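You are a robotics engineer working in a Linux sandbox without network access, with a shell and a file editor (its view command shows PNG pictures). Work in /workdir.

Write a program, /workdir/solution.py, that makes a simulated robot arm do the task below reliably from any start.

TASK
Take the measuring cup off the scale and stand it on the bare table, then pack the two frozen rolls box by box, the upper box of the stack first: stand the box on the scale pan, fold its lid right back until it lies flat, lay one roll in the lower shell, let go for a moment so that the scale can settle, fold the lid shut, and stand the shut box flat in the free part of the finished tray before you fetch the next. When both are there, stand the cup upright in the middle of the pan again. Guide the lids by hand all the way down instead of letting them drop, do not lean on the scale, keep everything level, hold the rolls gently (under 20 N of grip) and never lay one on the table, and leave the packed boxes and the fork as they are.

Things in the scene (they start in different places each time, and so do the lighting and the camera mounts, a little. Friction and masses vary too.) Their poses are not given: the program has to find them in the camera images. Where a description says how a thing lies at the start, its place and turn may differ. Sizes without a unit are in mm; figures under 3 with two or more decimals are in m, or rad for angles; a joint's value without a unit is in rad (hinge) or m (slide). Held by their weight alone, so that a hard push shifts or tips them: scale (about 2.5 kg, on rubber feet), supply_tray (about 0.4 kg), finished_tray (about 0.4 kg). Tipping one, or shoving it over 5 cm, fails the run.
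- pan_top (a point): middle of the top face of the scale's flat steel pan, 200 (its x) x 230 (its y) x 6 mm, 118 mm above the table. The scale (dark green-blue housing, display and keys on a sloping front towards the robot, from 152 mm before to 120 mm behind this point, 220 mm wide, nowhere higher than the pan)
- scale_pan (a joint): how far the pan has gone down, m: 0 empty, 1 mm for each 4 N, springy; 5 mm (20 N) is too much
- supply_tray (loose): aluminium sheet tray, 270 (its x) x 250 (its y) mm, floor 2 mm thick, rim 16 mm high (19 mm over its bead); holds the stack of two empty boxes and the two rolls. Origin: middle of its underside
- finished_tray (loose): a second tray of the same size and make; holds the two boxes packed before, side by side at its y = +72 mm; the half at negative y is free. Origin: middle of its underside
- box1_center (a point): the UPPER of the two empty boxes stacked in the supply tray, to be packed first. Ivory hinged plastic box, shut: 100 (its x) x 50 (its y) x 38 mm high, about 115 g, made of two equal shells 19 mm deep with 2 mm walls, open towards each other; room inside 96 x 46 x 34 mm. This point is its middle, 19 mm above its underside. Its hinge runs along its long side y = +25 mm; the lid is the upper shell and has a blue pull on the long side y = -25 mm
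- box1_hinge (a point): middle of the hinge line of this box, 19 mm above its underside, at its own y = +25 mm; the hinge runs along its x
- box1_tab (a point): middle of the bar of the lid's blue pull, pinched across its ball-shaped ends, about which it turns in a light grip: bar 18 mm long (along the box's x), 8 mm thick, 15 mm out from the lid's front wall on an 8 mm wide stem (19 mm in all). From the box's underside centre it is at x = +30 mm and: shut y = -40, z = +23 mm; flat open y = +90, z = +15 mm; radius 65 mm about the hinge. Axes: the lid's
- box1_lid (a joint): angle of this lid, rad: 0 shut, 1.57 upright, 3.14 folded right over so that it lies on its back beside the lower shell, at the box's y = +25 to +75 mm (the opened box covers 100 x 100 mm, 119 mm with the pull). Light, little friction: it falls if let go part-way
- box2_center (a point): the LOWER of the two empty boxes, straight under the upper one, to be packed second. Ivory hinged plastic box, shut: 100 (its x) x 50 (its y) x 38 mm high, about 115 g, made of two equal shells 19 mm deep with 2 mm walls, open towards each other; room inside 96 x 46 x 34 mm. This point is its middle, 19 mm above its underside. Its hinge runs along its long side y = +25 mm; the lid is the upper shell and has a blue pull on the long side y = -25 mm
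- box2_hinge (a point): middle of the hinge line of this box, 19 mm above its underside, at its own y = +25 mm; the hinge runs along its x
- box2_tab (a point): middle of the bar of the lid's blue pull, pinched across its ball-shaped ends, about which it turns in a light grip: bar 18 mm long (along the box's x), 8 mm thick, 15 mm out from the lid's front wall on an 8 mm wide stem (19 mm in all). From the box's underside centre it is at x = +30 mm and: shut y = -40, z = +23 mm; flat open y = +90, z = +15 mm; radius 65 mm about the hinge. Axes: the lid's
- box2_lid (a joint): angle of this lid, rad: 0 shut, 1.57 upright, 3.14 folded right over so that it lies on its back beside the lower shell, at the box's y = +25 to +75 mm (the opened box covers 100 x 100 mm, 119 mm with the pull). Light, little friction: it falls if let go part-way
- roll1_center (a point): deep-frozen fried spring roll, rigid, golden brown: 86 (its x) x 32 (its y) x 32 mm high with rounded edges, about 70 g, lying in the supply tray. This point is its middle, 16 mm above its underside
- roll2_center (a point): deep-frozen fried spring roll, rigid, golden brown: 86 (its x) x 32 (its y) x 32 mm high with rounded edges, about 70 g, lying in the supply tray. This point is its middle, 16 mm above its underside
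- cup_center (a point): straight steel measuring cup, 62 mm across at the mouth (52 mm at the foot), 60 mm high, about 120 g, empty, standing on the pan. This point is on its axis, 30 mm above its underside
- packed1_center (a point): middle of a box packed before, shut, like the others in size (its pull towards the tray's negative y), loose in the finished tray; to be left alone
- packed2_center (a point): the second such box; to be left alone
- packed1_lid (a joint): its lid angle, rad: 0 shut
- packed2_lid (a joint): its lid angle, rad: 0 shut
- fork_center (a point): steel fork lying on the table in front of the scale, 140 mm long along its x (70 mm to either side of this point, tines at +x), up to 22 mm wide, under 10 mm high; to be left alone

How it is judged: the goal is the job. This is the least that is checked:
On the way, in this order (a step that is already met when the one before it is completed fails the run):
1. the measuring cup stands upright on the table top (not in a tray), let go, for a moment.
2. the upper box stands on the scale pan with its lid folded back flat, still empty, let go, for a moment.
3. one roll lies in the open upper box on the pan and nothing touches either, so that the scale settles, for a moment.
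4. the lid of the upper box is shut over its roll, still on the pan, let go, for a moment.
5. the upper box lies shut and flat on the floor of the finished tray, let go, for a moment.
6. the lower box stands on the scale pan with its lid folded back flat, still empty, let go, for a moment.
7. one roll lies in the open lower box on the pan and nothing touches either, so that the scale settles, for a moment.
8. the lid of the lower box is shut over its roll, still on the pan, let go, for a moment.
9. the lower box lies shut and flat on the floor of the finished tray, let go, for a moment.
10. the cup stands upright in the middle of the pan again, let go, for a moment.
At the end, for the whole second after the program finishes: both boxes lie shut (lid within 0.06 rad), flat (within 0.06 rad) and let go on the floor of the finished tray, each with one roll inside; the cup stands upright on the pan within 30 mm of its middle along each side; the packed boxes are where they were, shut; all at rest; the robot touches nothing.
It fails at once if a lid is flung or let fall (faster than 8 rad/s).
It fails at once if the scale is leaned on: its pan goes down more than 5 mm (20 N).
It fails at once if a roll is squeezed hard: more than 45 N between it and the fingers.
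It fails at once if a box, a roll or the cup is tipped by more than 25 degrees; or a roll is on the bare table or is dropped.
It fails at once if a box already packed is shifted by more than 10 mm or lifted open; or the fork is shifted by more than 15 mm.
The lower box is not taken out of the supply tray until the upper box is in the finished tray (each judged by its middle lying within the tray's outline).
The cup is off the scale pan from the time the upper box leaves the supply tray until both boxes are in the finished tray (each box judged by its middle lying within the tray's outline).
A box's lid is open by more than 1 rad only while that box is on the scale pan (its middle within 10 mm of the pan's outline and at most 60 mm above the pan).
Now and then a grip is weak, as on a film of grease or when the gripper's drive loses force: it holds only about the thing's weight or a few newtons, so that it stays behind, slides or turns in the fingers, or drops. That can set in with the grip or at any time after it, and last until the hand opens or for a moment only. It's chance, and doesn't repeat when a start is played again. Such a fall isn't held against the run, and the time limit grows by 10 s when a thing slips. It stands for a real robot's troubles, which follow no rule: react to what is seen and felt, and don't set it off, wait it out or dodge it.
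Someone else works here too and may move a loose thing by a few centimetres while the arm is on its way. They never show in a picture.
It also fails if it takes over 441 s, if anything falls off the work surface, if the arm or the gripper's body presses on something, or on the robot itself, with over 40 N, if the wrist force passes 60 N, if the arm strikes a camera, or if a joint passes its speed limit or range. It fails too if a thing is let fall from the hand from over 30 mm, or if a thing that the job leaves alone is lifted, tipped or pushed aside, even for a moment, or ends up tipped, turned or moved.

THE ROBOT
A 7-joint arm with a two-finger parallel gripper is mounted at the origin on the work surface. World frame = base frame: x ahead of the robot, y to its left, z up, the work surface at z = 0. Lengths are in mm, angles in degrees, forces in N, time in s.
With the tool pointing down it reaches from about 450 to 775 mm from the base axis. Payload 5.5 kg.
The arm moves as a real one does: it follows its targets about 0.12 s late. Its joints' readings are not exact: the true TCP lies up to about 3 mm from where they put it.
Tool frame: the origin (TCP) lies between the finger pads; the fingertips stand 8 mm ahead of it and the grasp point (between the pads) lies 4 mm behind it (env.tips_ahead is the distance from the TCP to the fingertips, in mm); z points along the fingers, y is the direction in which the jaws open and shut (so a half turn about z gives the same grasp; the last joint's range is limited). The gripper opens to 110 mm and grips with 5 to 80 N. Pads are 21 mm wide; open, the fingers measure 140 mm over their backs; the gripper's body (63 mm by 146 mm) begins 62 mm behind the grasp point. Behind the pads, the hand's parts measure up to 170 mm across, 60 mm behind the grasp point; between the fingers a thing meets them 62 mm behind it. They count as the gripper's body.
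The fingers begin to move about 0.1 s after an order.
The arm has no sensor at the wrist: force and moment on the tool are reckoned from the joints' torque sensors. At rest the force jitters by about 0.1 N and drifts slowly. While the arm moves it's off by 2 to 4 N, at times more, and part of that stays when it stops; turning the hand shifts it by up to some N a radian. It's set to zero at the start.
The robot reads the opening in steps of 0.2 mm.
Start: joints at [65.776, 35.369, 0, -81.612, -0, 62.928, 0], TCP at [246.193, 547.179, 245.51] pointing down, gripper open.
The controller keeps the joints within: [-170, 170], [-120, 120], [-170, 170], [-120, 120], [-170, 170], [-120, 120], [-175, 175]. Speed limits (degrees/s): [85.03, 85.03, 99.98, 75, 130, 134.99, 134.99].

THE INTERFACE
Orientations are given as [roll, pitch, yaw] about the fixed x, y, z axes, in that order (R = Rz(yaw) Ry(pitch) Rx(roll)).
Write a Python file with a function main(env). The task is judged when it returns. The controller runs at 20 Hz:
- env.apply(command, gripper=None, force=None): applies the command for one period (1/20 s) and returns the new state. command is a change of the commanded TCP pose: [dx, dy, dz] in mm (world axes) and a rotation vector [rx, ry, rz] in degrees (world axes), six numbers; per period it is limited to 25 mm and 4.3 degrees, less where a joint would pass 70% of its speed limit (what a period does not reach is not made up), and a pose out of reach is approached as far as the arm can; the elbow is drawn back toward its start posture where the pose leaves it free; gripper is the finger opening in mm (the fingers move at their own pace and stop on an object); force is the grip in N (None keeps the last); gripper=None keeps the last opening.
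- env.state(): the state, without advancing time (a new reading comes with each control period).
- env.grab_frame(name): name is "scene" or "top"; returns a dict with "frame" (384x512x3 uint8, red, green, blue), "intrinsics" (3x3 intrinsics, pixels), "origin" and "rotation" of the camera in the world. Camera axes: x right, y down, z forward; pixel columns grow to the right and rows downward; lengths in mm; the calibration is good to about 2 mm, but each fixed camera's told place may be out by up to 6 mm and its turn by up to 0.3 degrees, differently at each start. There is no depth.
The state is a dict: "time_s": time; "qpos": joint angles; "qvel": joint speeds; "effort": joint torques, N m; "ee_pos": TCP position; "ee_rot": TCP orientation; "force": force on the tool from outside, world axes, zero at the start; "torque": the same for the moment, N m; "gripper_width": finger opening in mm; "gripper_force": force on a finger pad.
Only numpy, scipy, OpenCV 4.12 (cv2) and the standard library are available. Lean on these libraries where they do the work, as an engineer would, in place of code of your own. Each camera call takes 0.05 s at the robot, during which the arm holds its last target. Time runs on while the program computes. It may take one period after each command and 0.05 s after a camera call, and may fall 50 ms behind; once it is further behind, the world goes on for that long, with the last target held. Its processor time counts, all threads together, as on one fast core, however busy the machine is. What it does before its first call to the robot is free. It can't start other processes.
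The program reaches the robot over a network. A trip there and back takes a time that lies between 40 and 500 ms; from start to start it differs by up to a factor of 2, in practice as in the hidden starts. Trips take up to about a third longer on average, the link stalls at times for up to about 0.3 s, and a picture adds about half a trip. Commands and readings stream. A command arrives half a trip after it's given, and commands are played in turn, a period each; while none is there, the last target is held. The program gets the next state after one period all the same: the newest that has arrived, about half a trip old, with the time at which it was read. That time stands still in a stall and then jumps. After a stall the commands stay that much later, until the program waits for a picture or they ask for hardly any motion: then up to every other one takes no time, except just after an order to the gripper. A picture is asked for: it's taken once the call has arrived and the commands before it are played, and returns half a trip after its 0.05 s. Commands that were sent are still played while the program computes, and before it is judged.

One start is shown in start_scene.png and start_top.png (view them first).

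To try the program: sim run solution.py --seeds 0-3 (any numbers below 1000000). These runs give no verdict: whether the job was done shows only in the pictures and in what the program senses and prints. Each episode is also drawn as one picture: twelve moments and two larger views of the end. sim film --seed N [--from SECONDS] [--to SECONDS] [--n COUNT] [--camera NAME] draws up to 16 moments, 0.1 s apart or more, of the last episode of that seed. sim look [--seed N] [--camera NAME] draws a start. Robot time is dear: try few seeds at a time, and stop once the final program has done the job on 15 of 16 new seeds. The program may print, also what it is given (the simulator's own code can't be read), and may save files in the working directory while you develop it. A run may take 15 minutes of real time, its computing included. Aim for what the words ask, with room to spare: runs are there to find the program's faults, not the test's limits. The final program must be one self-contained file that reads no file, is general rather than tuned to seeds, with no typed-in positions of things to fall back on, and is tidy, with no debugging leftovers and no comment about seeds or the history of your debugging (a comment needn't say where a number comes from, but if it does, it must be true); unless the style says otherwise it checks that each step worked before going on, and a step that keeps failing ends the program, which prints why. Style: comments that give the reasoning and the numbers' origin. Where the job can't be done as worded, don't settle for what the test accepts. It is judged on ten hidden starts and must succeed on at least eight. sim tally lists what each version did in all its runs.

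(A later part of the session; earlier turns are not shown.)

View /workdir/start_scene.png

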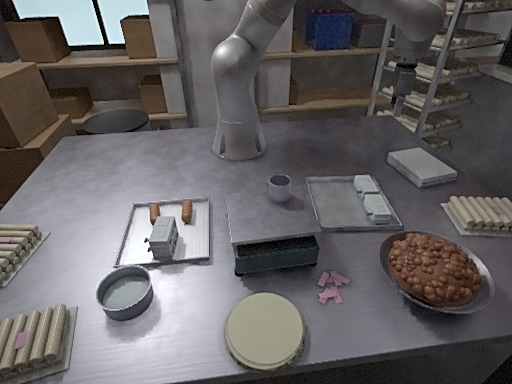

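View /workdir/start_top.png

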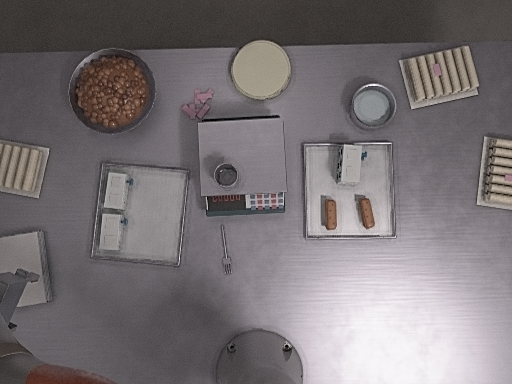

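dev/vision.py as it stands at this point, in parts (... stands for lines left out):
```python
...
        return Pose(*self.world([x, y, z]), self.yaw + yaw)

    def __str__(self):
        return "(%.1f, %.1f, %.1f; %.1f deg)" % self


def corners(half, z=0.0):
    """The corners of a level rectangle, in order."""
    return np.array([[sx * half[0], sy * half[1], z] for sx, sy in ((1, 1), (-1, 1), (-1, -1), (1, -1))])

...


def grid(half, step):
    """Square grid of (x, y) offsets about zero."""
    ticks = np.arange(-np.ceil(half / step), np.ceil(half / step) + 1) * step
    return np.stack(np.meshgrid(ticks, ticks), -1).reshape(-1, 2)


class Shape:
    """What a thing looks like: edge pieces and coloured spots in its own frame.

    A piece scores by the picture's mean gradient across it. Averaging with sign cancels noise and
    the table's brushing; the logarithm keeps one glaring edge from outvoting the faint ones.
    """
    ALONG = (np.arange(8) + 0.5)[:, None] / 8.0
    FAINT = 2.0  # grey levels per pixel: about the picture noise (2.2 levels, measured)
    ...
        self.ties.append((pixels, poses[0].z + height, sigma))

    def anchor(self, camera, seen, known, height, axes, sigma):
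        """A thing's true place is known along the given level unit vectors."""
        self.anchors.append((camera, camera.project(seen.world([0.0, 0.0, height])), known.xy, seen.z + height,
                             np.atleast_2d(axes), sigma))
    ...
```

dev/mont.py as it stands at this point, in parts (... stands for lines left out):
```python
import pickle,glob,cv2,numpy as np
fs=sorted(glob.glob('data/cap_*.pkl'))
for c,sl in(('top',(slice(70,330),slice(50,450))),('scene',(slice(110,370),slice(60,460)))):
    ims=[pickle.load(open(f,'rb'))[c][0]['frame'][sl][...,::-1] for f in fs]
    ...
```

```bash
cd /workdir; cat > solution.py <<'E'
"""Pack two frozen rolls into hinged boxes on a scale.

Seeing: things are found by fitting their known outlines to both cameras' pictures. The cameras'
told poses may be some 10 mm out at the table, more than a roll has play in its box, so they are
first corrected against each other and against the cup, centred under the hand by two crossed grips.

Moving: the tool always points down. Each grasp is preceded by a last look from just above the
thing (someone may have moved it), each lift is checked by eye, and things are set down by feel.
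A step that goes wrong is tried again after a fresh look; one that keeps failing ends the program.

Lengths are in mm, angles in degrees, forces in N.
"""
import copy
from collections import namedtuple
from dataclasses import dataclass

import cv2
import numpy as np
from scipy.optimize import least_squares
from scipy.spatial.transform import Rotation

# ---------------------------------------------------------------------------
# Sizes from the task description
# ---------------------------------------------------------------------------
PAN_Z, PAN_HALF, PAN_STIFFNESS = 118.0, (100.0, 115.0), 4.0
SCALE_FRONT, SCALE_BACK = -152.0, 120.0
TRAY_HALF, TRAY_FLOOR, TRAY_RIM = (135.0, 125.0), 2.0, 19.0
PACKED_Y = 72.0
BOX_HALF, BOX_HEIGHT, SHELL_DEPTH, WALL = (50.0, 25.0), 38.0, 19.0, 2.0
HINGE = np.array([0.0, 25.0, 19.0])
PULL_SHUT, PULL_OPEN, PULL_LENGTH = np.array([30.0, -40.0, 23.0]), np.array([30.0, 90.0, 15.0]), 18.0
ROLL_HALF, ROLL_HEIGHT = (43.0, 16.0), 32.0
CUP_MOUTH, CUP_HEIGHT = 31.0, 60.0
REACH = (450.0, 775.0)
BODY_HALF, FINGER_LENGTH, FINGER_THICKNESS, PAD_WIDTH = (31.5, 73.0), 74.0, 15.0, 21.0


class Mishap(Exception):
    """A try went wrong; a fresh look and another try may mend it."""


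class Failure(Exception):
    """The job cannot go on."""


# ---------------------------------------------------------------------------
# Geometry
# ---------------------------------------------------------------------------
class Pose(namedtuple("Pose", "x y z yaw")):
    """A level frame. For a thing: the middle of its underside and its turn about the vertical."""

    @property
    def xy(self):
        return np.array([self.x, self.y])

    @property
    def rotation(self):
        c, s = np.cos(np.radians(self.yaw)), np.sin(np.radians(self.yaw))
        return np.array([[c, -s, 0.0], [s, c, 0.0], [0.0, 0.0, 1.0]])

    def world(self, points):
        return np.asarray(points, float) @ self.rotation.T + self[:3]

    def local(self, points):
        return (np.asarray(points, float) - self[:3]) @ self.rotation

    def shifted(self, x=0.0, y=0.0, z=0.0, yaw=0.0):
        return Pose(*self.world([x, y, z]), self.yaw + yaw)

    def distance(self, other):
        return float(np.linalg.norm(self.xy - other.xy))

    def covers(self, other, half):
        """Whether the other's middle lies over a rectangle about this frame."""
        return bool(np.all(np.abs(self.local(other[:3])[:2]) <= half))

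    def __str__(self):
        return "(%.1f, %.1f, %.1f; %.1f deg)" % self


def corners(half, z=0.0):
    """The corners of a level rectangle, in order."""
    return np.array([[sx * half[0], sy * half[1], z] for sx, sy in ((1, 1), (-1, 1), (-1, -1), (1, -1))])


def block(half, bottom, top):
    return np.concatenate([corners(half, bottom), corners(half, top)])


def circle(radius, z, count=16):
    angle = np.linspace(0.0, 2.0 * np.pi, count, endpoint=False)
    return np.column_stack([radius * np.cos(angle), radius * np.sin(angle), np.full(count, z)])


def ball(radius):
    return np.concatenate([circle(radius * np.cos(a), radius * np.sin(a), 12) for a in np.linspace(-1.3, 1.3, 7)])


def grid(half, step):
    """Square grid of (x, y) offsets about zero."""
    ticks = np.arange(-np.ceil(half / step), np.ceil(half / step) + 1) * step
    return np.stack(np.meshgrid(ticks, ticks), -1).reshape(-1, 2)


def hull(points):
    return cv2.convexHull(np.asarray(points)[:, :2].astype(np.float32))


def gap(outline, points):
    """Least distance of the points from a convex outline, negative inside it."""
    return min(-cv2.pointPolygonTest(outline, (float(p[0]), float(p[1])), True) for p in points)


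def overlap(first, second):
    return cv2.intersectConvexConvex(hull(first), hull(second))[0] > 0.0


# ---------------------------------------------------------------------------
# Cameras and pictures
# ---------------------------------------------------------------------------
class Camera:
    """Pinhole camera whose told place and turn can be corrected."""

    def __init__(self, shot):
        self.intrinsics = np.array(shot["intrinsics"], float)
        self.told_origin = np.array(shot["origin"], float)
        self.told_turn = Rotation.from_euler("xyz", shot["rotation"], degrees=True)
        self.correct(np.zeros(6))

    def correct(self, error):
        self.origin = self.told_origin + error[:3]
        turn = Rotation.from_rotvec(error[3:], degrees=True) * self.told_turn
        self.matrix = self.intrinsics @ turn.as_matrix().T

    def project(self, points):
        h = (np.asarray(points) - self.origin) @ self.matrix.T
        return h[..., :2] / h[..., 2:]

    def on_plane(self, pixel, z):
        ray = np.linalg.solve(self.matrix, [pixel[0], pixel[1], 1.0])
        return self.origin + ray * (z - self.origin[2]) / ray[2]


class Calibration:
    """Corrects both cameras from things they both see and things the hand has put at known places."""
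    PRIOR = np.tile([3.5, 3.5, 3.5, 0.17, 0.17, 0.17], 2)  # spread of an even +-6 mm and +-0.3 degrees

    def __init__(self, cameras):
        self.cameras, self.ties, self.anchors = cameras, [], []
        self.errors = np.zeros(12)

    def tie(self, poses, height, sigma):
        """One thing, fitted in each camera by itself at an outline `height` above its underside."""
        pixels = [c.project(p.world([0.0, 0.0, height])) for c, p in zip(self.cameras, poses)]
        self.ties.append((pixels, poses[0].z + height, sigma))

    def anchor(self, camera, seen, height, known, axes, sigma):
        """A thing's true place is known along the given level unit vectors."""
        pixel = camera.project(seen.world([0.0, 0.0, height]))
        self.anchors.append((camera, pixel, seen.z + height, known.xy, np.atleast_2d(axes), sigma))

    def residuals(self, errors):
        for camera, error in zip(self.cameras, errors.reshape(2, 6)):
            camera.correct(error)
        out = [errors / self.PRIOR]
        for pixels, z, sigma in self.ties:
            first, second = (c.on_plane(p, z)[:2] for c, p in zip(self.cameras, pixels))
            out.append((first - second) / sigma)
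        for camera, pixel, z, known, axes, sigma in self.anchors:
            out.append(axes @ (camera.on_plane(pixel, z)[:2] - known) / sigma)
        return np.concatenate(out)

    def solve(self):
        self.errors = least_squares(self.residuals, self.errors, loss="soft_l1", f_scale=1.5,
                                    x_scale=self.PRIOR, ftol=1e-4).x
        self.residuals(self.errors)


def gradient(image):
    smooth = cv2.GaussianBlur(image, (0, 0), 0.7)
    return cv2.merge([cv2.Sobel(smooth, cv2.CV_32F, 1, 0, scale=0.125),
                      cv2.Sobel(smooth, cv2.CV_32F, 0, 1, scale=0.125)])


class View:
    """A picture reduced to maps of edges and colours."""
    NO_SHIFT = np.zeros((1, 2))

    def __init__(self, camera, frame):
        self.camera = camera
        red, green, blue = cv2.split(frame.astype(np.float32))
        self.grey = (red + green + blue) / 3.0
        # Grey things fill most of the picture, so the median of red - blue is the lamps' tint.
        # As a share of the brightness, colour holds in shadow; the 15 quietens dark pixels' noise.
        level = self.grey + 15.0
        warmth = (red - blue) / level
        warmth -= np.median(warmth[::4, ::4])
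        self.maps = {"clear": np.ones_like(level),
                     "blue": np.clip((-warmth - 0.06) / 0.25, 0.0, 1.0),
                     "brown": np.clip((warmth - 0.1) / 0.2, 0.0, 1.0),
                     "grey edges": gradient(self.grey),
                     "brown edges": gradient(np.maximum(warmth, 0.0) * level)}

    def without(self, *solids):
        """This view, blank where convex solids (given by their corners) hide the scene."""
        clear = np.ones_like(self.grey)
        for solid in solids:
            cv2.fillConvexPoly(clear, np.round(hull(self.camera.project(solid))).astype(np.int32), 0.0)
        view = copy.copy(self)
        view.maps = {name: m * (clear if m.ndim == 2 else clear[..., None]) for name, m in self.maps.items()}
        return view

    def sample(self, image, points, shifts=NO_SHIFT):
        """The image at world points, for each level shift of them: [shift, point(, channel)]."""
        h = ((points - self.camera.origin) @ self.camera.matrix.T).astype(np.float32)
        d = (shifts @ self.camera.matrix[:, :2].T).astype(np.float32)
        u, v, w = (d[:, i, None] + h[:, i] for i in range(3))
        return cv2.remap(image, u / w, v / w, cv2.INTER_LINEAR)


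# ---------------------------------------------------------------------------
# Shapes, and fitting them to pictures
# ---------------------------------------------------------------------------
def pieces(polygon, length):
    """Cut a polygon's sides into pieces about `length` long: [piece, end, xyz]."""
    sides = zip(polygon, np.roll(polygon, -1, 0))
    cuts = [np.linspace(a, b, max(1, round(np.linalg.norm(b - a) / length)) + 1) for a, b in sides]
    return np.concatenate([np.stack([c[:-1], c[1:]], 1) for c in cuts])


class Shape:
    """What a thing looks like: edge pieces and coloured spots in its own frame.

    A piece scores by the picture's mean gradient across it. Averaging with sign cancels noise and
    the table's brushing; the logarithm keeps one glaring edge from outvoting the faint ones.
    """
    ALONG = (np.arange(8)[:, None, None] + 0.5) / 8.0
    FAINT = 2.0  # grey levels per pixel: about the pictures' noise, measured at 2.2 levels

    def __init__(self, edges, spots=(), colour="blue", edge_map="grey edges", one_sided=False):
        self.edges, self.spots = edges, np.array(spots, float).reshape(-1, 3)
        self.colour, self.edge_map, self.one_sided = colour, edge_map, one_sided
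        self.radius = np.linalg.norm(edges[..., :2], axis=-1).max()
        self.height = edges[..., 2].mean()

    def world_edges(self, camera, pose):
        return pose.world(self.edges)

    def score(self, view, pose, shifts):
        edges = self.world_edges(view.camera, pose)
        along = np.diff(view.camera.project(edges), axis=1)[:, 0]
        normal = (along[:, ::-1] * [-1, 1] / np.linalg.norm(along, axis=1, keepdims=True)).astype(np.float32)
        points = edges[:, 0] + self.ALONG * (edges[:, 1] - edges[:, 0])
        slope = view.sample(view.maps[self.edge_map], points.reshape(-1, 3), shifts)
        slope = slope.reshape(len(shifts), len(self.ALONG), -1, 2).mean(1)
        across = slope[..., 0] * normal[:, 0] + slope[..., 1] * normal[:, 1]
        score = np.log1p((np.maximum(across, 0.0) if self.one_sided else np.abs(across)) / self.FAINT).mean(1)
        if len(self.spots):
            score += view.sample(view.maps[self.colour], pose.world(self.spots), shifts).mean(1)
        return score

    def share_seen(self, view, pose):
        return float(view.sample(view.maps["clear"], self.world_edges(view.camera, pose).mean(1)).mean())


class RollShape(Shape):
    """A rounded bar has no fixed edges: its outline, brown inside, is worked out for each camera."""
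    ROUNDING = 8.0  # not given; judged from the pictures

    def __init__(self):
        r = self.ROUNDING
        self.surface = (block(np.subtract(ROLL_HALF, r), r, ROLL_HEIGHT - r)[:, None] + ball(r)).reshape(-1, 3)
        axis = np.linspace([-33.0, 0.0, ROLL_HEIGHT - r], [33.0, 0.0, ROLL_HEIGHT - r], 7)
        super().__init__(pieces(corners(ROLL_HALF, ROLL_HEIGHT / 2), 20.0), axis, "brown", "brown edges", True)

    def world_edges(self, camera, pose):
        points = pose.world(self.surface)
        pixels = camera.project(points).astype(np.float32)
        rim = cv2.convexHull(pixels, returnPoints=False).ravel()
        rim = np.append(rim, rim[0])
        run = np.append(0.0, np.cumsum(np.linalg.norm(np.diff(pixels[rim], axis=0), axis=1)))
        at = np.linspace(0.0, run[-1], 21)
        outline = np.column_stack([np.interp(at, run, points[rim, i]) for i in range(3)])
        return np.stack([outline[:-1], outline[1:]], 1)


def pull_spots(middle, towards_lid):
    return middle + np.array([[-5.0, 0, 0], [0, 0, 0], [5.0, 0, 0], [0, 6.0 * towards_lid, 0]])


SHUT_BOX = Shape(pieces(corners(BOX_HALF, BOX_HEIGHT), 30.0), pull_spots(PULL_SHUT, 1))
OPEN_BOX = Shape(pieces(corners((50.0, 50.0)) + HINGE, 25.0), pull_spots(PULL_OPEN, -1))
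PAN = Shape(pieces(corners(PAN_HALF), 50.0))
TRAY = Shape(pieces(corners(TRAY_HALF, TRAY_RIM - 1.0), 50.0))
# Steel on steel hardly shows, but the cup's inside is a dark disc; 27.5 mm fitted the pictures best.
CUP = Shape(pieces(circle(27.5, CUP_HEIGHT), 20.0), one_sided=True)
ROLL = RollShape()


def fit(shape, views, guess, reach, turn):
    """Best pose within `reach` mm and `turn` degrees of the guess, and its score per whole view.

    A grid of about one pixel (2.5 mm) cannot step over an edge; two finer ones give the sub-pixel pose.
    """
    step = 2.5
    for _ in range(3):
        shifts = grid(reach, step)
        yaw_step = np.degrees(step / shape.radius)
        count = int(np.ceil(turn / yaw_step))
        yaws = guess.yaw + yaw_step * np.arange(-count, count + 1)
        scores = np.array([sum(shape.score(v, guess._replace(yaw=yaw), shifts) for v in views) for yaw in yaws])
        i, j = np.unravel_index(scores.argmax(), scores.shape)
        guess = Pose(*(guess.xy + shifts[j]), guess.z, yaws[i])
        reach, turn, step = 0.9 * step, 0.9 * yaw_step if turn else 0.0, step / 3.0
    return guess, float(scores.max()) / max(sum(shape.share_seen(v, guess) for v in views), 0.5)


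def find_rectangles(view, half, z, count):
    """Rough poses of the clearest separate level rectangles of a size within the arm's reach.

    Much the same score as a Shape's, but by box filters on the rectified picture, which is quick
    enough for the whole table. The scale and the trays face the robot to well within 30 degrees.
    """
    cell, found = 3.0, []
    x, y = np.meshgrid(np.arange(-100.0, 950.0, cell), np.arange(-950.0, 950.0, cell), indexing="ij")
    reachable = (np.hypot(x, y) > REACH[0] - 50.0) & (np.hypot(x, y) < REACH[1])
    nx, ny, piece = (round(length / cell) for length in (*half, 50.0))

    def side(flat, order, short, long):
        across = np.abs(cv2.blur(cv2.Sobel(flat, cv2.CV_32F, *order, scale=0.125), short))
        return np.sqrt(np.abs(cv2.blur(np.log1p(across / Shape.FAINT), long)))  # the root asks for all four sides

    for yaw in np.arange(-30.0, 30.1):
        frame = Pose(0.0, 0.0, z, yaw)
        first = frame.world([x[0, 0], y[0, 0], 0.0]) - view.camera.origin
        to_pixels = view.camera.matrix @ np.column_stack([frame.rotation[:, [1, 0]] * cell, first])
        flat = cv2.warpPerspective(view.grey, to_pixels, x.shape[::-1], borderMode=cv2.BORDER_REPLICATE,
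                                   flags=cv2.INTER_LINEAR | cv2.WARP_INVERSE_MAP)
        ends = side(flat, (0, 1), (piece, 1), (2 * ny - piece, 1))
        flanks = side(flat, (1, 0), (1, piece), (1, 2 * nx - piece))
        score = reachable * sum(np.roll(ends, s * nx, 0) + np.roll(flanks, s * ny, 1) for s in (1, -1))
        for _ in range(count):
            i, j = np.unravel_index(score.argmax(), score.shape)
            found.append((score[i, j], frame.shifted(x[i, j], y[i, j])))
            score[max(i - nx, 0):i + nx, max(j - ny, 0):j + ny] = 0.0
    best = []
    for _, pose in sorted(found, reverse=True):
        if all(pose.distance(other) > min(half) for other in best):
            best.append(pose)
    return best[:count]


def find_rolls(top):
    """Poses, at tray height, of the brown patches of a roll's size in the top view."""
    mask = (top.maps["brown"] > 0.4).astype(np.uint8)
    rolls = []
    for contour in cv2.findContours(mask, cv2.RETR_EXTERNAL, cv2.CHAIN_APPROX_SIMPLE)[0]:
        points = [top.camera.on_plane(p, TRAY_FLOOR + ROLL_HEIGHT / 2) for p in contour[:, 0]]
        middle, sides, angle = cv2.minAreaRect(hull(points))
        if 70.0 < max(sides) < 115.0 and 20.0 < min(sides) < 55.0 and np.hypot(*middle) < REACH[1]:
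            yaw = angle if sides[0] > sides[1] else angle + 90.0
            rolls.append(fit(ROLL, [top], Pose(*middle, TRAY_FLOOR, (yaw + 90.0) % 180.0 - 90.0), 5.0, 8.0)[0])
    return rolls


# ---------------------------------------------------------------------------
# The arm
# ---------------------------------------------------------------------------
PERIOD = 0.05
SHOULDER_Z, UPPER_ARM, FOREARM, WRIST_TO_TCP = 360.0, 420.0, 400.0, 275.5  # these reproduce the given start pose
JOINT_SPEEDS = 0.6 * np.array([85.0, 85.0, 75.0, 135.0, 135.0])  # joints 1, 2, 4, 6, 7; commands are cut at 70 %
TURN_SPEED = 78.0  # degrees/s; commands are cut at 86
ARM_STIFFNESS = 27.0  # N/mm at the tool, measured by pressing on the pan


class Arm:
    """Moves the fingertips' middle, tool down. A pose's yaw is the heading: at 0 the jaws close along y."""

    def __init__(self, env):
        self.env, self.state = env, env.state()
        self.tcp_above_tips = env.tips_ahead  # as the joints report it; corrected by touching the pan
        self.turn = Rotation.from_euler("xyz", self.state["ee_rot"], degrees=True)
        self.target = self.pose
        self.opening = self.width
        self.held_width = None

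    @property
    def pose(self):
        x, y, z = self.state["ee_pos"]
        return Pose(x, y, z - self.tcp_above_tips, self.state["ee_rot"][2] % 360.0 - 180.0)

    @property
    def width(self):
        return self.state["gripper_width"]

    @property
    def pad_force(self):
        return self.state["gripper_force"]

    @property
    def push(self):
        return self.state["force"][2]

    def joint_angles(self, poses):
        """Joints 1, 2, 4, 6 and 7 in radians, with the elbow upright."""
        x, y, z, heading = np.transpose(poses)
        radius, rise = np.hypot(x, y), z + self.tcp_above_tips + WRIST_TO_TCP - SHOULDER_Z
        cosine = (radius ** 2 + rise ** 2 - UPPER_ARM ** 2 - FOREARM ** 2) / (2.0 * UPPER_ARM * FOREARM)
        elbow = np.arccos(np.clip(cosine, -1.0, 1.0))
        shoulder = np.arctan2(radius, rise) - np.arctan2(FOREARM * np.sin(elbow), UPPER_ARM + FOREARM * np.cos(elbow))
        base = np.arctan2(y, x)
        return np.array([base, shoulder, elbow, np.pi - shoulder - elbow, base - np.radians(heading)]).T

    def reaches(self, pose):
        """The elbow must stay inside its 120 degree range and clear of the stretched-out arm."""
        return 20.0 < np.degrees(self.joint_angles(pose)[2]) < 118.0

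    def solids(self, pose):
        """Convex solids that cover the arm in a picture; the links' radii are judged from pictures."""
        base, lean = self.joint_angles(pose)[:2]
        shoulder = np.array([0.0, 0.0, SHOULDER_Z])
        elbow = shoulder + UPPER_ARM * np.array([np.sin(lean) * np.cos(base), np.sin(lean) * np.sin(base), np.cos(lean)])
        wrist = pose.world([0.0, 0.0, self.tcp_above_tips + WRIST_TO_TCP])
        flange = pose.world([0.0, 0.0, 190.0])
        links = [np.concatenate([a + ball(ra), b + ball(rb)])
                 for a, ra, b, rb in ((shoulder, 100, elbow, 95), (elbow, 95, wrist, 90), (wrist, 80, flange, 55))]
        body = pose.world(block(np.add(BODY_HALF, 5.0), FINGER_LENGTH - 5.0, 160.0))
        return [*links, body, *self.fingers(pose, self.width, 3.0)]

    @staticmethod
    def fingers(pose, opening, margin):
        finger = block((PAD_WIDTH / 2 + margin, FINGER_THICKNESS / 2 + margin), -margin, FINGER_LENGTH)
        return [pose.world(finger + [0.0, side * (opening + FINGER_THICKNESS) / 2, 0.0]) for side in (1, -1)]

    def step(self, target=None, **grip):
        """One control period. Watches whatever is held."""
        target = self.target if target is None else Pose(*target)
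        turn = Rotation.from_euler("xyz", [180.0, 0.0, target.yaw - 180.0], degrees=True)
        command = [*np.subtract(target, self.target)[:3], *(turn * self.turn.inv()).as_rotvec(degrees=True)]
        self.state = self.env.apply(command, **grip)
        self.target, self.turn = target, turn
        if self.held_width and self.width < self.held_width - 2.5 and self.pad_force < 0.2:
            self.held_width = None
            raise Mishap("it slipped out of the fingers at %s" % (self.pose,))

    def wait(self, seconds):
        for _ in range(round(seconds / PERIOD)):
            self.step()

    def settle(self):
        """Hold still until the readings, a network trip late, show the arm at its target."""
        for _ in range(40):
            if np.abs(np.subtract(self.pose, self.target)).max() < 0.4:
                return
            self.step()

    def move(self, *waypoints, speed=300.0, ramp=0.4):
        """Follow straight lines, slowed where a joint needs it, so that no command is ever cut short.

        A moving average over `ramp` seconds eases starts, corners and stops.
        """
        stops = np.array([self.target, *waypoints], float)
        path = np.concatenate([np.linspace(a, b, 10) for a, b in zip(stops, stops[1:])])
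        change = np.diff(path, axis=0)
        need = np.column_stack([np.linalg.norm(change[:, :3], axis=1) / speed, np.abs(change[:, 3]) / TURN_SPEED,
                                np.degrees(np.abs(np.diff(self.joint_angles(path), axis=0))) / JOINT_SPEEDS])
        times = np.append(0.0, np.cumsum(need.max(1) + 1e-6))
        count = round(ramp / PERIOD)
        ticks = np.arange(2 - count, np.ceil(times[-1] / PERIOD) + count) * PERIOD
        smooth = [np.convolve(np.interp(ticks, times, column), np.ones(count) / count, "valid") for column in path.T]
        for target in np.transpose(smooth):
            self.step(target)

    def travel(self, goal, height, speed=300.0):
        """Up to `height`, round the base (a chord would leave the ring the arm can reach), and down."""
        if not self.reaches(goal):
            raise Failure("%s is out of the arm's reach" % (goal,))
        ends = [(np.hypot(p.x, p.y), np.arctan2(p.y, p.x), max(p.z, height), p.yaw) for p in (self.target, goal)]
        arc = [(r * np.cos(a), r * np.sin(a), z, yaw) for r, a, z, yaw in np.linspace(*ends, 12)]
        self.move(*arc, goal, speed=speed)

    def feel_down(self, lowest, lead, touched):
        """Creep down until `touched()`, or to `lowest`; tells whether it touched.

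        Readings come up to a second late, so the target is never more than `lead` below the height
        last reported: that bounds the push whatever the network does.
        """
        for _ in range(600):
            if touched():
                return True
            if self.pose.z < lowest + 0.1:
                return False
            z = max(self.target.z - 0.15 * lead, self.pose.z - lead, lowest)
            self.step(self.target._replace(z=min(z, self.target.z)))
        raise Mishap("the arm does not follow")

    def set_opening(self, opening):
        self.opening = opening
        self.step(gripper=opening)

    def slide_fingers(self, opening, speed):
        """Left to themselves the fingers move at some 400 mm/s and would knock a light thing about."""
        for width in np.linspace(self.opening, opening, 1 + int(np.ceil(abs(opening - self.opening) / speed / PERIOD)))[1:]:
            self.set_opening(width)

    def grip(self, width, force):
        """Close on something about `width` wide and check that it is there."""
        self.step(force=force)
        self.slide_fingers(min(self.opening, width + 14.0), 120.0)
        self.slide_fingers(width - 7.0, 35.0)
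        readings = []
        for _ in range(30):
            self.step()
            readings.append(self.pad_force > 0.7 * force and abs(self.width - width) < 4.0)
            if readings[-3:] == [True] * 3:
                self.held_width = self.width
                return
        raise Mishap("no firm grip: %.1f mm wide, %.1f N" % (self.width, self.pad_force))

    def release(self, play):
        """Ease off the grip, then open by `play` mm."""
        width, self.held_width = self.width, None
        self.slide_fingers(width + 1.0, 18.0)
        self.slide_fingers(min(width + play, 110.0), 80.0)
        self.wait(0.25)


# ---------------------------------------------------------------------------
# The job
# ---------------------------------------------------------------------------
@dataclass
class Thing:
    name: str
    shape: Shape
    half: tuple    # of its footprint
    height: float
    tips: float    # the fingertips' height above its underside when it is held
    force: float
    play: float    # how much wider than the thing the fingers open to take it
    pose: Pose

    @property
    def solid(self):
        return self.pose.world(block(self.half, 0.0, self.height))


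def new_cup(pose):
    return Thing("cup", CUP, (CUP_MOUTH, CUP_MOUTH), CUP_HEIGHT, CUP_HEIGHT - 20.0, 10.0, 44.0, pose)


def new_box(name, pose):
    # The pads must bear on the lower shell: held by its lid alone, the box would fall open.
    return Thing(name, SHUT_BOX, BOX_HALF, BOX_HEIGHT, 5.0, 10.0, 30.0, pose)


def new_roll(pose):
    # There is no room for fingers inside the shell, so they must end just above its rim.
    return Thing("roll", ROLL, ROLL_HALF, ROLL_HEIGHT, SHELL_DEPTH - WALL + 2.0, 8.0, 28.0, pose)


TRIES = 5
FOUND = 1.5  # least fit score of a thing that is really there
FREE_HEIGHT = PAN_Z + CUP_HEIGHT + 20.0  # the empty hand clears all that can stand on the pan
CARRY_HEIGHT = PAN_Z + 30.0  # for a carried thing's underside
PULL_DEPTH, PULL_FORCE = 6.0, 5.0


class Job:
    def __init__(self, env):
        self.env, self.arm = env, Arm(env)
        shots = [env.grab_frame(name) for name in ("top", "scene")]
        self.cameras = dict(zip(("top", "scene"), map(Camera, shots)))
        self.calibration = Calibration(list(self.cameras.values()))
        self.survey([View(camera, shot["frame"]) for camera, shot in zip(self.cameras.values(), shots)])

    def say(self, text):
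        print("%5.1f s  %s" % (self.arm.state["time_s"], text))

    # ----- seeing -----

    def survey(self, views):
        """Find everything in the first pictures and bring the two cameras into agreement."""
        top, scene = views

        def in_each(shape, guess):
            pose = fit(shape, [top], guess, 4.0, 1.0)[0]
            return pose, fit(shape, [scene], pose, 18.0, 0.0)[0]

        def darkness(pan):
            # A tray's corner can pass for the pan, but it has no dark housing under its far edge.
            rear = np.column_stack([np.full(9, SCALE_BACK), np.linspace(-80.0, 80.0, 9), np.full(9, -PAN_Z / 2)])
            face = np.column_stack([grid(80.0, 20.0), np.zeros(81)])
            housing, steel = (np.median(scene.sample(scene.grey, pan.world(p))) for p in (rear, face))
            return np.clip(np.log((steel + 1.0) / (housing + 1.0)), 0.0, 0.5)

        pans = [in_each(PAN, p) for p in find_rectangles(top, PAN_HALF, PAN_Z, 5)]
        pan = max(pans, key=lambda p: 2.0 * darkness(p[1])
                  + sum(PAN.score(v, q, View.NO_SHIFT)[0] for v, q in zip(views, p)))
        trays = []
        for rough in find_rectangles(top, TRAY_HALF, TRAY.height, 6):
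            if all(rough.distance(other[0]) > 220.0 for other in [pan, *trays]) and len(trays) < 2:
                trays.append(in_each(TRAY, rough._replace(z=0.0)))
        rolls = find_rolls(top)
        trays.sort(key=lambda t: sum(t[0].covers(r, TRAY_HALF) for r in rolls))
        if len(trays) < 2 or sum(trays[1][0].covers(r, TRAY_HALF) for r in rolls) != 2:
            raise Failure("cannot find the two trays and the two rolls")

        # Thick, shiny rims give only a rough agreement, but enough to look for the rest in both views.
        self.calibration.tie(pan, PAN.height, 5.0)
        for tray in trays:
            self.calibration.tie(tray, TRAY.height, 8.0)
        self.calibration.solve()
        self.pan = fit(PAN, views, pan[0], 10.0, 1.0)[0]
        self.finished, self.supply = (fit(TRAY, views, t[0], 10.0, 1.0)[0] for t in trays)
        self.cup = new_cup(fit(CUP, views, self.pan, 100.0, 0.0)[0])
        stack = fit(SHUT_BOX, views, self.supply.shifted(z=TRAY_FLOOR + BOX_HEIGHT), 100.0, 30.0)[0]
        self.boxes = [new_box("upper box", stack), new_box("lower box", stack.shifted(z=-BOX_HEIGHT))]
        self.packed = [new_box("packed box", fit(SHUT_BOX, views, self.finished.shifted(x, PACKED_Y, TRAY_FLOOR), 25.0, 10.0)[0])
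                       for x in (-58.0, 58.0)]
        self.rolls = [new_roll(r) for r in rolls if trays[1][0].covers(r, TRAY_HALF)]
        for thing in (self.cup, self.boxes[0], *self.packed):
            self.tie(thing, views)
        self.calibration.solve()
        self.refresh(views)

    def tie(self, thing, views):
        poses = [fit(thing.shape, [v], thing.pose, 7.0, 2.0)[0] for v in views]
        self.calibration.tie(poses, thing.shape.height, 1.0)

    def refresh(self, views):
        """Fit everything again in the same pictures, after the cameras have been corrected."""
        self.pan = fit(PAN, views, self.pan, 12.0, 1.0)[0]
        for thing in (self.cup, self.boxes[0], *self.packed, *self.rolls):
            thing.pose, score = fit(thing.shape, views[:1] if thing.shape is ROLL else views, thing.pose, 12.0, 3.0)
            if score < FOUND:
                raise Failure("cannot find the %s" % thing.name)
        self.boxes[1].pose = self.boxes[0].pose.shifted(z=-BOX_HEIGHT)

    @property
    def scale_solid(self):
        return self.pan.world(block(PAN_HALF, -PAN_Z, 0.0))

    def look(self, *names):
        """Pictures (by default from both cameras), blank where the arm is."""
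        self.arm.wait(0.3)  # the arm follows 0.12 s late
        solids = self.arm.solids(self.arm.target)
        return [View(self.cameras[name], self.env.grab_frame(name)["frame"]).without(*solids)
                for name in names or self.cameras]

    def stand_back(self, *places, radius=80.0):
        """Swing the arm just far enough for the top camera to see round the given places, and look."""
        top, here = self.cameras["top"], self.arm.target
        regions = [top.project(p.world(circle(radius, 20.0))) for p in places]
        bearing = np.degrees(np.arctan2(here.y, here.x))
        options = [Pose(500.0 * np.cos(np.radians(a)), 500.0 * np.sin(np.radians(a)), FREE_HEIGHT, here.yaw)
                   for a in sorted(np.arange(-80.0, 81.0, 5.0), key=lambda a: abs(a - bearing))]
        for pose in (here, *options):
            if not any(overlap(top.project(solid), region) for solid in self.arm.solids(pose) for region in regions):
                break
        if pose is not here:
            self.arm.travel(pose, FREE_HEIGHT)
        return self.look()

    def unhidden(self, thing, views, pose):
        """The views, blank also where the scale or a box may stand before a thing that is lower down."""
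        if pose.z > PAN_Z - 10.0:
            return views
        solids = [self.scale_solid] + [box.solid for box in self.boxes if thing.shape is ROLL]
        return [view.without(*solids) for view in views]

    def spot(self, thing, views, guess, reach, turn):
        return fit(thing.shape, self.unhidden(thing, views, guess), guess, reach, 0.0 if thing.shape is CUP else turn)

    def is_at(self, thing, view, pose, tolerance=6.0):
        """Whether one view bears out a pose: no place nearby fits clearly better."""
        near, near_score = self.spot(thing, [view], pose, 2.5, 2.0)
        best, best_score = self.spot(thing, [view], pose, 50.0, 15.0)
        self.say("   is_at %s near %s %.2f best %s %.2f seen %.2f" % (thing.name, np.round(np.subtract(near, pose), 1), near_score, np.round(np.subtract(best, pose), 1), best_score, thing.shape.share_seen(view, pose)))
        if best.distance(pose) <= tolerance:
            return best_score > 0.7 * FOUND
        return near_score > max(0.7 * FOUND, best_score - 0.2)

    def locate(self, thing, *near, views=None):
        """Look from a distance for a thing about its last place or, failing that, about the other places."""
        views = views or self.stand_back(thing.pose, *near, radius=110.0 if near else 80.0)
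        pose, score = self.spot(thing, views, thing.pose, 55.0, 25.0)
        if score < FOUND + 0.5:
            others = [t.solid for t in (*self.boxes, *self.packed, *self.rolls) if t is not thing and t.shape is thing.shape]
            rest = [view.without(*others) for view in views]
            levels = [TRAY_FLOOR / 2, PAN_Z] + ([TRAY_FLOOR + BOX_HEIGHT, PAN_Z + SHELL_DEPTH] if thing.shape is ROLL else [])
            guesses = [p._replace(z=z, yaw=thing.pose.yaw) for p in near or [thing.pose] for z in levels]
            pose, score = max([(pose, score), *(self.spot(thing, rest, g, 100.0, 50.0) for g in guesses)], key=lambda r: r[1])
        self.say("   locate %s %s %.2f was %s" % (thing.name, pose, score, thing.pose))
        if score < FOUND:
            raise Mishap("cannot see the %s standing level anywhere near" % thing.name)
        thing.pose = pose

    # ----- handling -----

    def attempt(self, title, action, *args):
        """Run a step, again with `again=True` after each mishap."""
        for count in range(TRIES):
            try:
                action(*args, again=count > 0)
                return self.say(title)
            except Mishap as mishap:
                self.say("%s: %s" % (title, mishap))
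                self.trouble_at = self.arm.pose
                self.arm.release(14.0)
                self.arm.move(self.arm.target._replace(z=max(self.arm.target.z, FREE_HEIGHT)), speed=150.0)
        raise Failure("'%s' failed %d times" % (title, TRIES))

    def approach(self, thing, grasp, opening):
        """Hover just above a thing, make sure that it is still there, and go down round it."""
        self.arm.set_opening(opening)
        hover = grasp._replace(z=thing.pose.z + max(thing.height, BOX_HEIGHT) + 14.0)
        self.arm.travel(hover, FREE_HEIGHT if self.arm.target.distance(hover) > 150.0 else hover.z)
        view, = self.look("scene")
        if not self.is_at(thing, view, thing.pose):
            raise Mishap("the %s is not where it was" % thing.name)
        self.arm.move(grasp, speed=60.0, ramp=0.3)
        return view

    def pick(self, thing):
        """Take a thing and lift it a little; returns the hand's pose in the thing's frame."""
        hold, width = Pose(0.0, 0.0, thing.tips, 0.0), 2.0 * thing.half[1]
        grasp = thing.pose.shifted(*hold)
        self.approach(thing, grasp, width + thing.play)
        self.arm.grip(width, thing.force)
        self.say("   grip %.1f %.1f" % (self.arm.width, self.arm.pad_force))
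        # A thing that stays behind in a weak grip feels the same as one that comes along: look.
        self.arm.move(grasp.shifted(z=12.0), speed=40.0, ramp=0.3)
        if not self.is_at(thing, self.look("scene")[0], thing.pose.shifted(z=12.0)):
            self.lower(grasp.z, 10.0)
            raise Mishap("the %s did not come up with the hand" % thing.name)
        return hold

    def lower(self, expected, above):
        """Set down what is held by feel, from `above` over the expected height; returns how far above that it landed."""
        arm = self.arm
        if arm.target.z > expected + above:
            arm.move(arm.target._replace(z=expected + above), speed=80.0, ramp=0.3)
        arm.settle()
        history = [arm.push]

        def touched():
            # The force wanders by about 0.7 N in a slow descent, so compare with its recent level.
            history.append(arm.push)
            return min(history[-2:]) > np.median(history[-40:-2] or history[:1]) + 2.0

        landed = arm.feel_down(expected + 2.5, 2.5, touched) or arm.feel_down(expected - 3.0, 1.0, touched)
        z = arm.pose.z
        self.say("   lower %s %.1f push %.1f" % (landed, z - expected, arm.push - np.median(history)))
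        arm.step(arm.target._replace(z=z + 0.3))
        return z - expected

    def put(self, thing, hold, place, clearance=30.0):
        """Carry a held thing over a place and look at both; returns the view."""
        hand = place.shifted(*hold)
        self.arm.travel(hand.shifted(z=clearance), CARRY_HEIGHT + hold.z + (SHELL_DEPTH if thing.shape is ROLL else 0.0), 250.0)
        return self.look("scene")[0]

    def set_down(self, thing, hold, place, view):
        hand = place.shifted(*hold)
        steady = self.is_at(thing, view, place._replace(z=self.arm.target.z - hold.z))
        early = self.lower(hand.z, 4.0 if steady else 28.0)
        thing.pose = place
        self.arm.release(14.0)
        self.arm.move(self.arm.target._replace(z=place.z + max(thing.height, BOX_HEIGHT) + 14.0), speed=100.0, ramp=0.3)
        return early

    # ----- steps -----

    def gauge_height(self, again):
        """Touch the pan lightly, away from the cup, to learn the error of the reported height."""
        arm = self.arm
        spot = max((self.pan.shifted(x, y) for x, y, _ in corners((55.0, 70.0))), key=self.cup.pose.distance)
        arm.set_opening(0.0)
        arm.travel(spot._replace(z=PAN_Z + 5.0, yaw=90.0), FREE_HEIGHT)
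        arm.settle()
        if not arm.feel_down(PAN_Z - 5.0, 1.0, lambda: arm.pad_force > 0.2):
            raise Mishap("no pan under the fingers")
        error = arm.pose.z + 2.0 * arm.pad_force / PAN_STIFFNESS - PAN_Z  # each finger bears half
        self.say("   z error %.2f" % error)
        arm.tcp_above_tips += error
        arm.target = arm.target.shifted(z=-error)
        arm.move(arm.target._replace(z=FREE_HEIGHT))

    def gauge_cameras(self, again):
        """Two crossed grips centre the cup under the hand: a mark whose place in the arm's frame is known."""
        arm, cup = self.arm, self.cup
        if again:
            self.locate(cup)
        grasp = cup.pose._replace(z=cup.pose.z + cup.tips, yaw=90.0)
        self.approach(cup, grasp, 2.0 * CUP_MOUTH + cup.play)
        for heading in (90.0, 0.0):
            if heading != arm.target.yaw:
                arm.move(grasp._replace(yaw=heading))
            arm.grip(2.0 * CUP_MOUTH, cup.force)
            self.say("   grip %.1f %.1f" % (self.arm.width, self.arm.pad_force))
            arm.release(cup.play)
        views = self.stand_back(cup.pose, self.supply, radius=60.0)
        seen = [fit(CUP, [view], cup.pose, 14.0, 0.0) for view in views]
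        self.say("   anchor %s" % [(np.round(p.xy - grasp.xy, 1), round(s, 2)) for p, s in seen])
        if min(score for _, score in seen) < FOUND:
            raise Mishap("the cup is not where the hand left it")
        for view, (pose, _) in zip(views, seen):
            self.calibration.anchor(view.camera, pose, CUP.height, grasp, np.eye(2), 0.5)
        self.calibration.solve()
        cup.pose = cup.pose._replace(yaw=0.0)
        self.pan = fit(PAN, views, self.pan, 12.0, 1.0)[0]
        self.cup_spot = self.bare_spot(views[0])
        self.views = views

    def bare_spot(self, top):
        """The emptiest bit of table in reach, clear of the trays, the scale and the fork's place before it."""
        taken = [hull(t.world(corners(TRAY_HALF))) for t in (self.supply, self.finished)]
        taken.append(hull(self.pan.world(corners((300.0, 170.0)) - [180.0, 0.0, 0.0])))
        clutter = np.linalg.norm(cv2.GaussianBlur(top.maps["grey edges"], (0, 0), 1.0), axis=2)
        patch = np.column_stack([grid(80.0, 4.0), np.zeros(41 * 41)])
        options = []
        for radius in (480.0, 520.0, 560.0):
            for angle in np.radians(np.arange(-72.0, 73.0, 3.0)):
                spot = Pose(radius * np.cos(angle), radius * np.sin(angle), 0.0, 0.0)
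                points = spot.world(patch)
                if min(gap(t, [spot]) for t in taken) > 100.0 and top.sample(top.maps["clear"], points).min() > 0.99:
                    options.append((top.sample(clutter, points).max() + spot.distance(self.supply) / 200.0, spot))
        if not options:
            raise Failure("no bare table for the cup")
        self.say("   spot %.1f %s" % min(options))
        return min(options)[1]

    def move_cup(self, place, again):
        cup = self.cup
        if again:
            self.locate(cup, self.trouble_at)
        if again and cup.pose.distance(place) < 10.0:
            return
        hold = self.pick(cup)
        self.set_down(cup, hold, place, self.put(cup, hold, place))
        self.locate(cup)
        if cup.pose.distance(place) > (10.0 if place.z else 60.0):
            raise Mishap("the cup stands off its place")

    def box_to_pan(self, box, again):
        self.locate(box, *([self.trouble_at] if again else []))
        place = self.pan.shifted(-15.0, -HINGE[1])
        hold = self.pick(box)
        self.set_down(box, hold, place, self.put(box, hold, place))
        self.locate(box)

    def swing_lid(self, box, pull, sense):
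        """Pinch the pull by its ball ends and lead it round the hinge; it turns between the pads."""
        arm = self.arm
        grasp = box.pose.shifted(*pull, 90.0).shifted(z=-PULL_DEPTH)
        self.approach(box, grasp, PULL_LENGTH + 22.0)
        arm.grip(PULL_LENGTH, PULL_FORCE)
        self.say("   grip %.1f %.1f" % (self.arm.width, self.arm.pad_force))
        for share in np.linspace(0.0, 1.0, 100):
            angle = -sense * np.pi * (0.5 - 0.5 * np.cos(np.pi * share))
            point = HINGE + Rotation.from_rotvec([angle, 0.0, 0.0]).apply(pull - HINGE)
            arm.step(box.pose.shifted(*point, 90.0).shifted(z=-PULL_DEPTH))
        arm.wait(0.3)
        self.look("scene")
        arm.release(14.0)
        self.look("scene")
        arm.move(arm.target._replace(z=PAN_Z + BOX_HEIGHT + 14.0), speed=100.0, ramp=0.3)

    def read_lid(self, box):
        """Look at the box on the pan from a distance: its pose, and whether it is open."""
        views = self.stand_back(box.pose.shifted(y=HINGE[1]), radius=100.0)
        fits = {shape: fit(shape, views, box.pose, 55.0, 25.0) for shape in (SHUT_BOX, OPEN_BOX)}
        self.say("   lid %s was %s" % (["%s %.2f" % f for f in fits.values()], box.pose))
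        box.shape = max(fits, key=lambda shape: fits[shape][1])
        box.pose, score = fits[box.shape]
        if score < FOUND:
            raise Mishap("cannot make out the box on the pan")
        return views

    def open_lid(self, box, again):
        if again:
            self.read_lid(box)
        if box.shape is SHUT_BOX:
            self.swing_lid(box, PULL_SHUT, 1)
            self.read_lid(box)
        if box.shape is not OPEN_BOX:
            raise Mishap("the lid is not open")

    def lay_roll(self, roll, box, again):
        if again:
            self.read_lid(box)
        self.locate(roll, *([self.trouble_at] if again else []))
        hold = self.pick(roll)
        place = box.pose.shifted(y=1.0, z=WALL)
        view = self.put(roll, hold, place, 45.0)
        self.is_at(box, view, box.pose)
        self.set_down(roll, hold, place, view)
        self.locate(roll, views=self.read_lid(box))
        self.say("   roll in box %s" % np.round([*box.pose.local(roll.pose[:3]), roll.pose.yaw - box.pose.yaw], 1))

    def shut_lid(self, box, again):
        if again:
            self.read_lid(box)
        if box.shape is OPEN_BOX:
            self.swing_lid(box, PULL_OPEN, -1)
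            self.read_lid(box)
        if box.shape is not SHUT_BOX:
            raise Mishap("the lid is not shut")

    def box_to_tray(self, box, x, again):
        if again:
            self.locate(box, self.trouble_at)
        middle = np.mean([p.pose.xy for p in self.packed], 0)
        place = Pose(*middle, TRAY_FLOOR, self.finished.yaw).shifted(x, -PACKED_Y - 42.0)
        hold = self.pick(box)
        self.set_down(box, hold, place, self.put(box, hold, place))
        self.locate(box)

    def run(self):
        self.attempt("height gauged", self.gauge_height)
        self.attempt("cameras gauged", self.gauge_cameras)
        self.attempt("cup on the table", self.move_cup, self.cup_spot)
        for box, roll, x in zip(self.boxes, self.rolls, (-60.0, 60.0)):
            self.attempt("%s on the pan" % box.name, self.box_to_pan, box)
            self.attempt("lid open", self.open_lid, box)
            self.attempt("roll in the box", self.lay_roll, roll, box)
            self.attempt("lid shut", self.shut_lid, box)
            self.attempt("%s in the finished tray" % box.name, self.box_to_tray, box, x)
        self.attempt("cup on the pan", self.move_cup, self.pan)


def main(env):
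    try:
        Job(env).run()
    except Failure as failure:
        print("Stopped:", failure)
E
cat > dev/t3.py <<'E'
import sys,time,pickle,glob;sys.path.insert(0,'.')
from solution import *
cv2.setNumThreads(1)
class E:
    tips_ahead=8
    def __init__(s,d):s.d=d
    def state(s):return dict(time_s=0,ee_pos=np.array([246.2,547.2,245.5]),ee_rot=np.array([180,0,-114.2]),gripper_width=110,gripper_force=0)
    def grab_frame(s,n):return s.d[n][0]
if __name__=='__main__':
  for f in sorted(glob.glob('data/cap_*.pkl')):
    e=E(pickle.load(open(f,'rb')));t=time.time();j=Job(e)
    print('%.1f'%(time.time()-t),j.pan,j.cup.pose,j.boxes[0].pose,[j.finished.local(p.pose[:3])[:2].round().tolist() for p in j.packed],[j.supply.local(p.pose[:3])[:2].round().tolist() for p in j.rolls])
    print('    ',j.calibration.residuals(j.calibration.errors)[18:].round(1))
    j.bare_spot(View(j.cameras['top'],e.d['top'][0]['frame']).without(*j.arm.solids(j.arm.target)))
E
python3 dev/t3.py
```

```text
1.0 (645.6, 22.5, 118.0; 6.4 deg) (647.6, 17.8, 118.0; 13.7 deg) (553.2, -347.5, 40.0; -7.6 deg) [[-59.0, 85.0], [57.0, 87.0]] [[-60.0, 55.0], [-55.0, -47.0]]
     [ 1.  -0.4 -0.6  0.3  1.   0.4 -1.8  0.1]
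  0.0 s     spot 2.6 (240.0, -415.7, 0.0; 0.0 deg)
1.0 (596.0, 32.5, 118.0; -6.5 deg) (549.1, 29.1, 118.0; -5.0 deg) (532.1, -247.1, 40.0; 9.8 deg) [[-54.0, 71.0], [62.0, 70.0]] [[-62.0, 55.0], [-60.0, -44.0]]
     [ 0.2 -0.1 -0.2  0.4 -0.3 -0.5  0.7  0.3]
  0.0 s     spot 2.7 (254.2, -499.0, 0.0; 0.0 deg)
1.0 (693.1, -15.5, 118.0; -5.9 deg) (665.9, 25.3, 118.0; -10.3 deg) (575.6, -335.7, 40.0; 4.4 deg) [[-59.0, 73.0], [59.0, 73.0]] [[-56.0, -50.0], [-60.0, 58.0]]
     [ 0.2  0.4  0.  -0.6  1.5  0.2 -0.9 -0. ]
  0.0 s     spot 3.4 (260.0, -450.3, 0.0; 0.0 deg)
1.0 (656.4, -1.7, 118.0; -5.9 deg) (666.7, -3.1, 118.0; -5.3 deg) (560.8, -308.4, 40.0; 8.0 deg) [[-51.0, 66.0], [66.0, 63.0]] [[-62.0, -52.0], [-58.0, 53.0]]
     [ 0.7 -0.3 -0.8  0.4  0.9  0.6 -0.8 -0.6]
  0.0 s     spot 4.6 (240.0, -415.7, 0.0; 0.0 deg)
1.1 (622.0, 119.1, 118.0; -2.5 deg) (577.0, 65.8, 118.0; -5.1 deg) (518.3, 418.4, 40.0; -7.1 deg) [[-64.0, 75.0], [52.0, 74.0]] [[-65.0, -54.0], [-70.0, 56.0]]
     [-0.4 -0.6  0.2  0.  -0.8  0.4  0.8  0.1]
  0.0 s     spot 6.0 (211.5, -475.0, 0.0; 0.0 deg)
1.0 (674.0, -5.2, 118.0; 0.9 deg) (652.6, -19.6, 118.0; 10.8 deg) (484.5, -330.1, 40.0; -11.9 deg) [[-55.0, 73.0], [63.0, 72.0]] [[-65.0, -49.0], [-61.0, 51.0]]
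     [ 0.3 -0.3 -0.1 -0.   0.5 -0.3 -0.5  0.6]
  0.0 s     spot 2.9 (148.3, -456.5, 0.0; 0.0 deg)
1.0 (631.3, -127.4, 118.0; -1.3 deg) (637.4, -164.0, 118.0; -5.4 deg) (511.8, 397.5, 40.0; -11.6 deg) [[-59.0, 69.0], [59.0, 68.0]] [[-66.0, -54.0], [-71.0, 50.0]]
     [ 0.6  0.1 -0.  -0.2  0.3 -0.3 -1.   0.1]
  0.0 s     spot 3.0 (540.9, 144.9, 0.0; 0.0 deg)
1.0 (548.3, 60.8, 118.0; 3.8 deg) (531.6, 94.1, 118.0; 12.8 deg) (572.0, 377.7, 40.0; -1.1 deg) [[-58.0, 74.0], [60.0, 73.0]] [[-63.0, 60.0], [-61.0, -47.0]]
     [-0.1  0.9  0.6 -0.3 -0.1 -1.5  0.1  0.7]
  0.0 s     spot 5.5 (186.4, -485.5, 0.0; 0.0 deg)
1.0 (543.7, -9.0, 118.0; -3.5 deg) (537.4, -55.4, 118.0; 8.9 deg) (539.3, -388.1, 40.0; 14.4 deg) [[-57.0, 83.0], [59.0, 83.0]] [[-52.0, 55.0], [-49.0, -50.0]]
     [-0.4 -0.1  0.7 -0.1  0.7 -0.1 -0.7  0. ]
  0.0 s     spot 2.7 (227.8, -511.6, 0.0; 0.0 deg)
1.0 (629.3, 19.5, 118.0; 3.7 deg) (678.0, 65.4, 118.0; 7.4 deg) (523.3, 325.1, 40.0; -5.3 deg) [[-63.0, 71.0], [53.0, 69.0]] [[-74.0, -53.0], [-74.0, 50.0]]
     [-0.8 -0.6  0.5  0.8  0.  -0.   0.4 -0.1]
  0.0 s     spot 2.8 (217.9, 427.7, 0.0; 0.0 deg)
1.0 (612.5, 74.1, 118.0; -4.9 deg) (618.0, 50.8, 118.0; -5.9 deg) (544.5, -213.8, 40.0; -5.3 deg) [[-58.0, 68.0], [58.0, 68.0]] [[-63.0, 53.0], [-69.0, -50.0]]
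     [ 1.7 -0.8 -1.5  0.4  0.2 -0.8 -0.4  1.3]
  0.0 s     spot 2.8 (280.0, -485.0, 0.0; 0.0 deg)
1.0 (537.6, 114.0, 118.0; -4.4 deg) (484.8, 92.1, 118.0; 6.9 deg) (539.8, -291.0, 40.0; -5.3 deg) [[-58.0, 93.0], [59.0, 91.0]] [[-58.0, -52.0], [-57.0, 54.0]]
     [-1.2 -0.5  0.6  0.3 -0.2  0.3  0.8 -0. ]
  0.0 s     spot 4.9 (217.9, 427.7, 0.0; 0.0 deg)
1.0 (522.5, -115.7, 118.0; -6.5 deg) (489.5, -142.9, 118.0; 3.6 deg) (552.9, 405.6, 40.0; 0.4 deg) [[-61.0, 68.0], [58.0, 68.0]] [[-64.0, -46.0], [-67.0, 61.0]]
     [ 0.5  0.2 -0.3 -0.1 -1.5  0.3  1.  -0.1]
  0.0 s     spot 3.2 (236.1, 463.3, 0.0; 0.0 deg)
1.0 (602.9, 23.1, 118.0; -2.9 deg) (638.5, 46.5, 118.0; -1.5 deg) (569.1, -344.6, 40.0; -6.9 deg) [[-56.0, 74.0], [60.0, 75.0]] [[-56.0, -56.0], [-58.0, 60.0]]
     [ 0.6  0.1  0.1 -0.2  0.5 -0.2 -0.8  0.3]
  0.0 s     spot 3.0 (227.8, -511.6, 0.0; 0.0 deg)
1.0 (673.0, 26.0, 118.0; 5.3 deg) (714.1, 34.8, 118.0; 14.1 deg) (520.5, 286.2, 40.0; -3.0 deg) [[-61.0, 71.0], [58.0, 72.0]] [[-62.0, -63.0], [-53.0, 46.0]]
     [ 0.4  1.5  0.2 -0.9 -1.3  0.1  0.8 -0.3]
  0.0 s     spot 2.9 (195.2, 438.5, 0.0; 0.0 deg)
1.0 (580.2, 102.7, 118.0; -6.7 deg) (566.0, 64.6, 118.0; -6.8 deg) (565.7, 383.1, 40.0; -4.4 deg) [[-52.0, 59.0], [61.0, 60.0]] [[-56.0, -55.0], [-54.0, 50.0]]
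     [ 0.4  1.   0.  -0.1  0.4 -1.5 -0.4  0.5]
  0.0 s     spot 2.7 (240.0, 415.7, 0.0; 0.0 deg)
```

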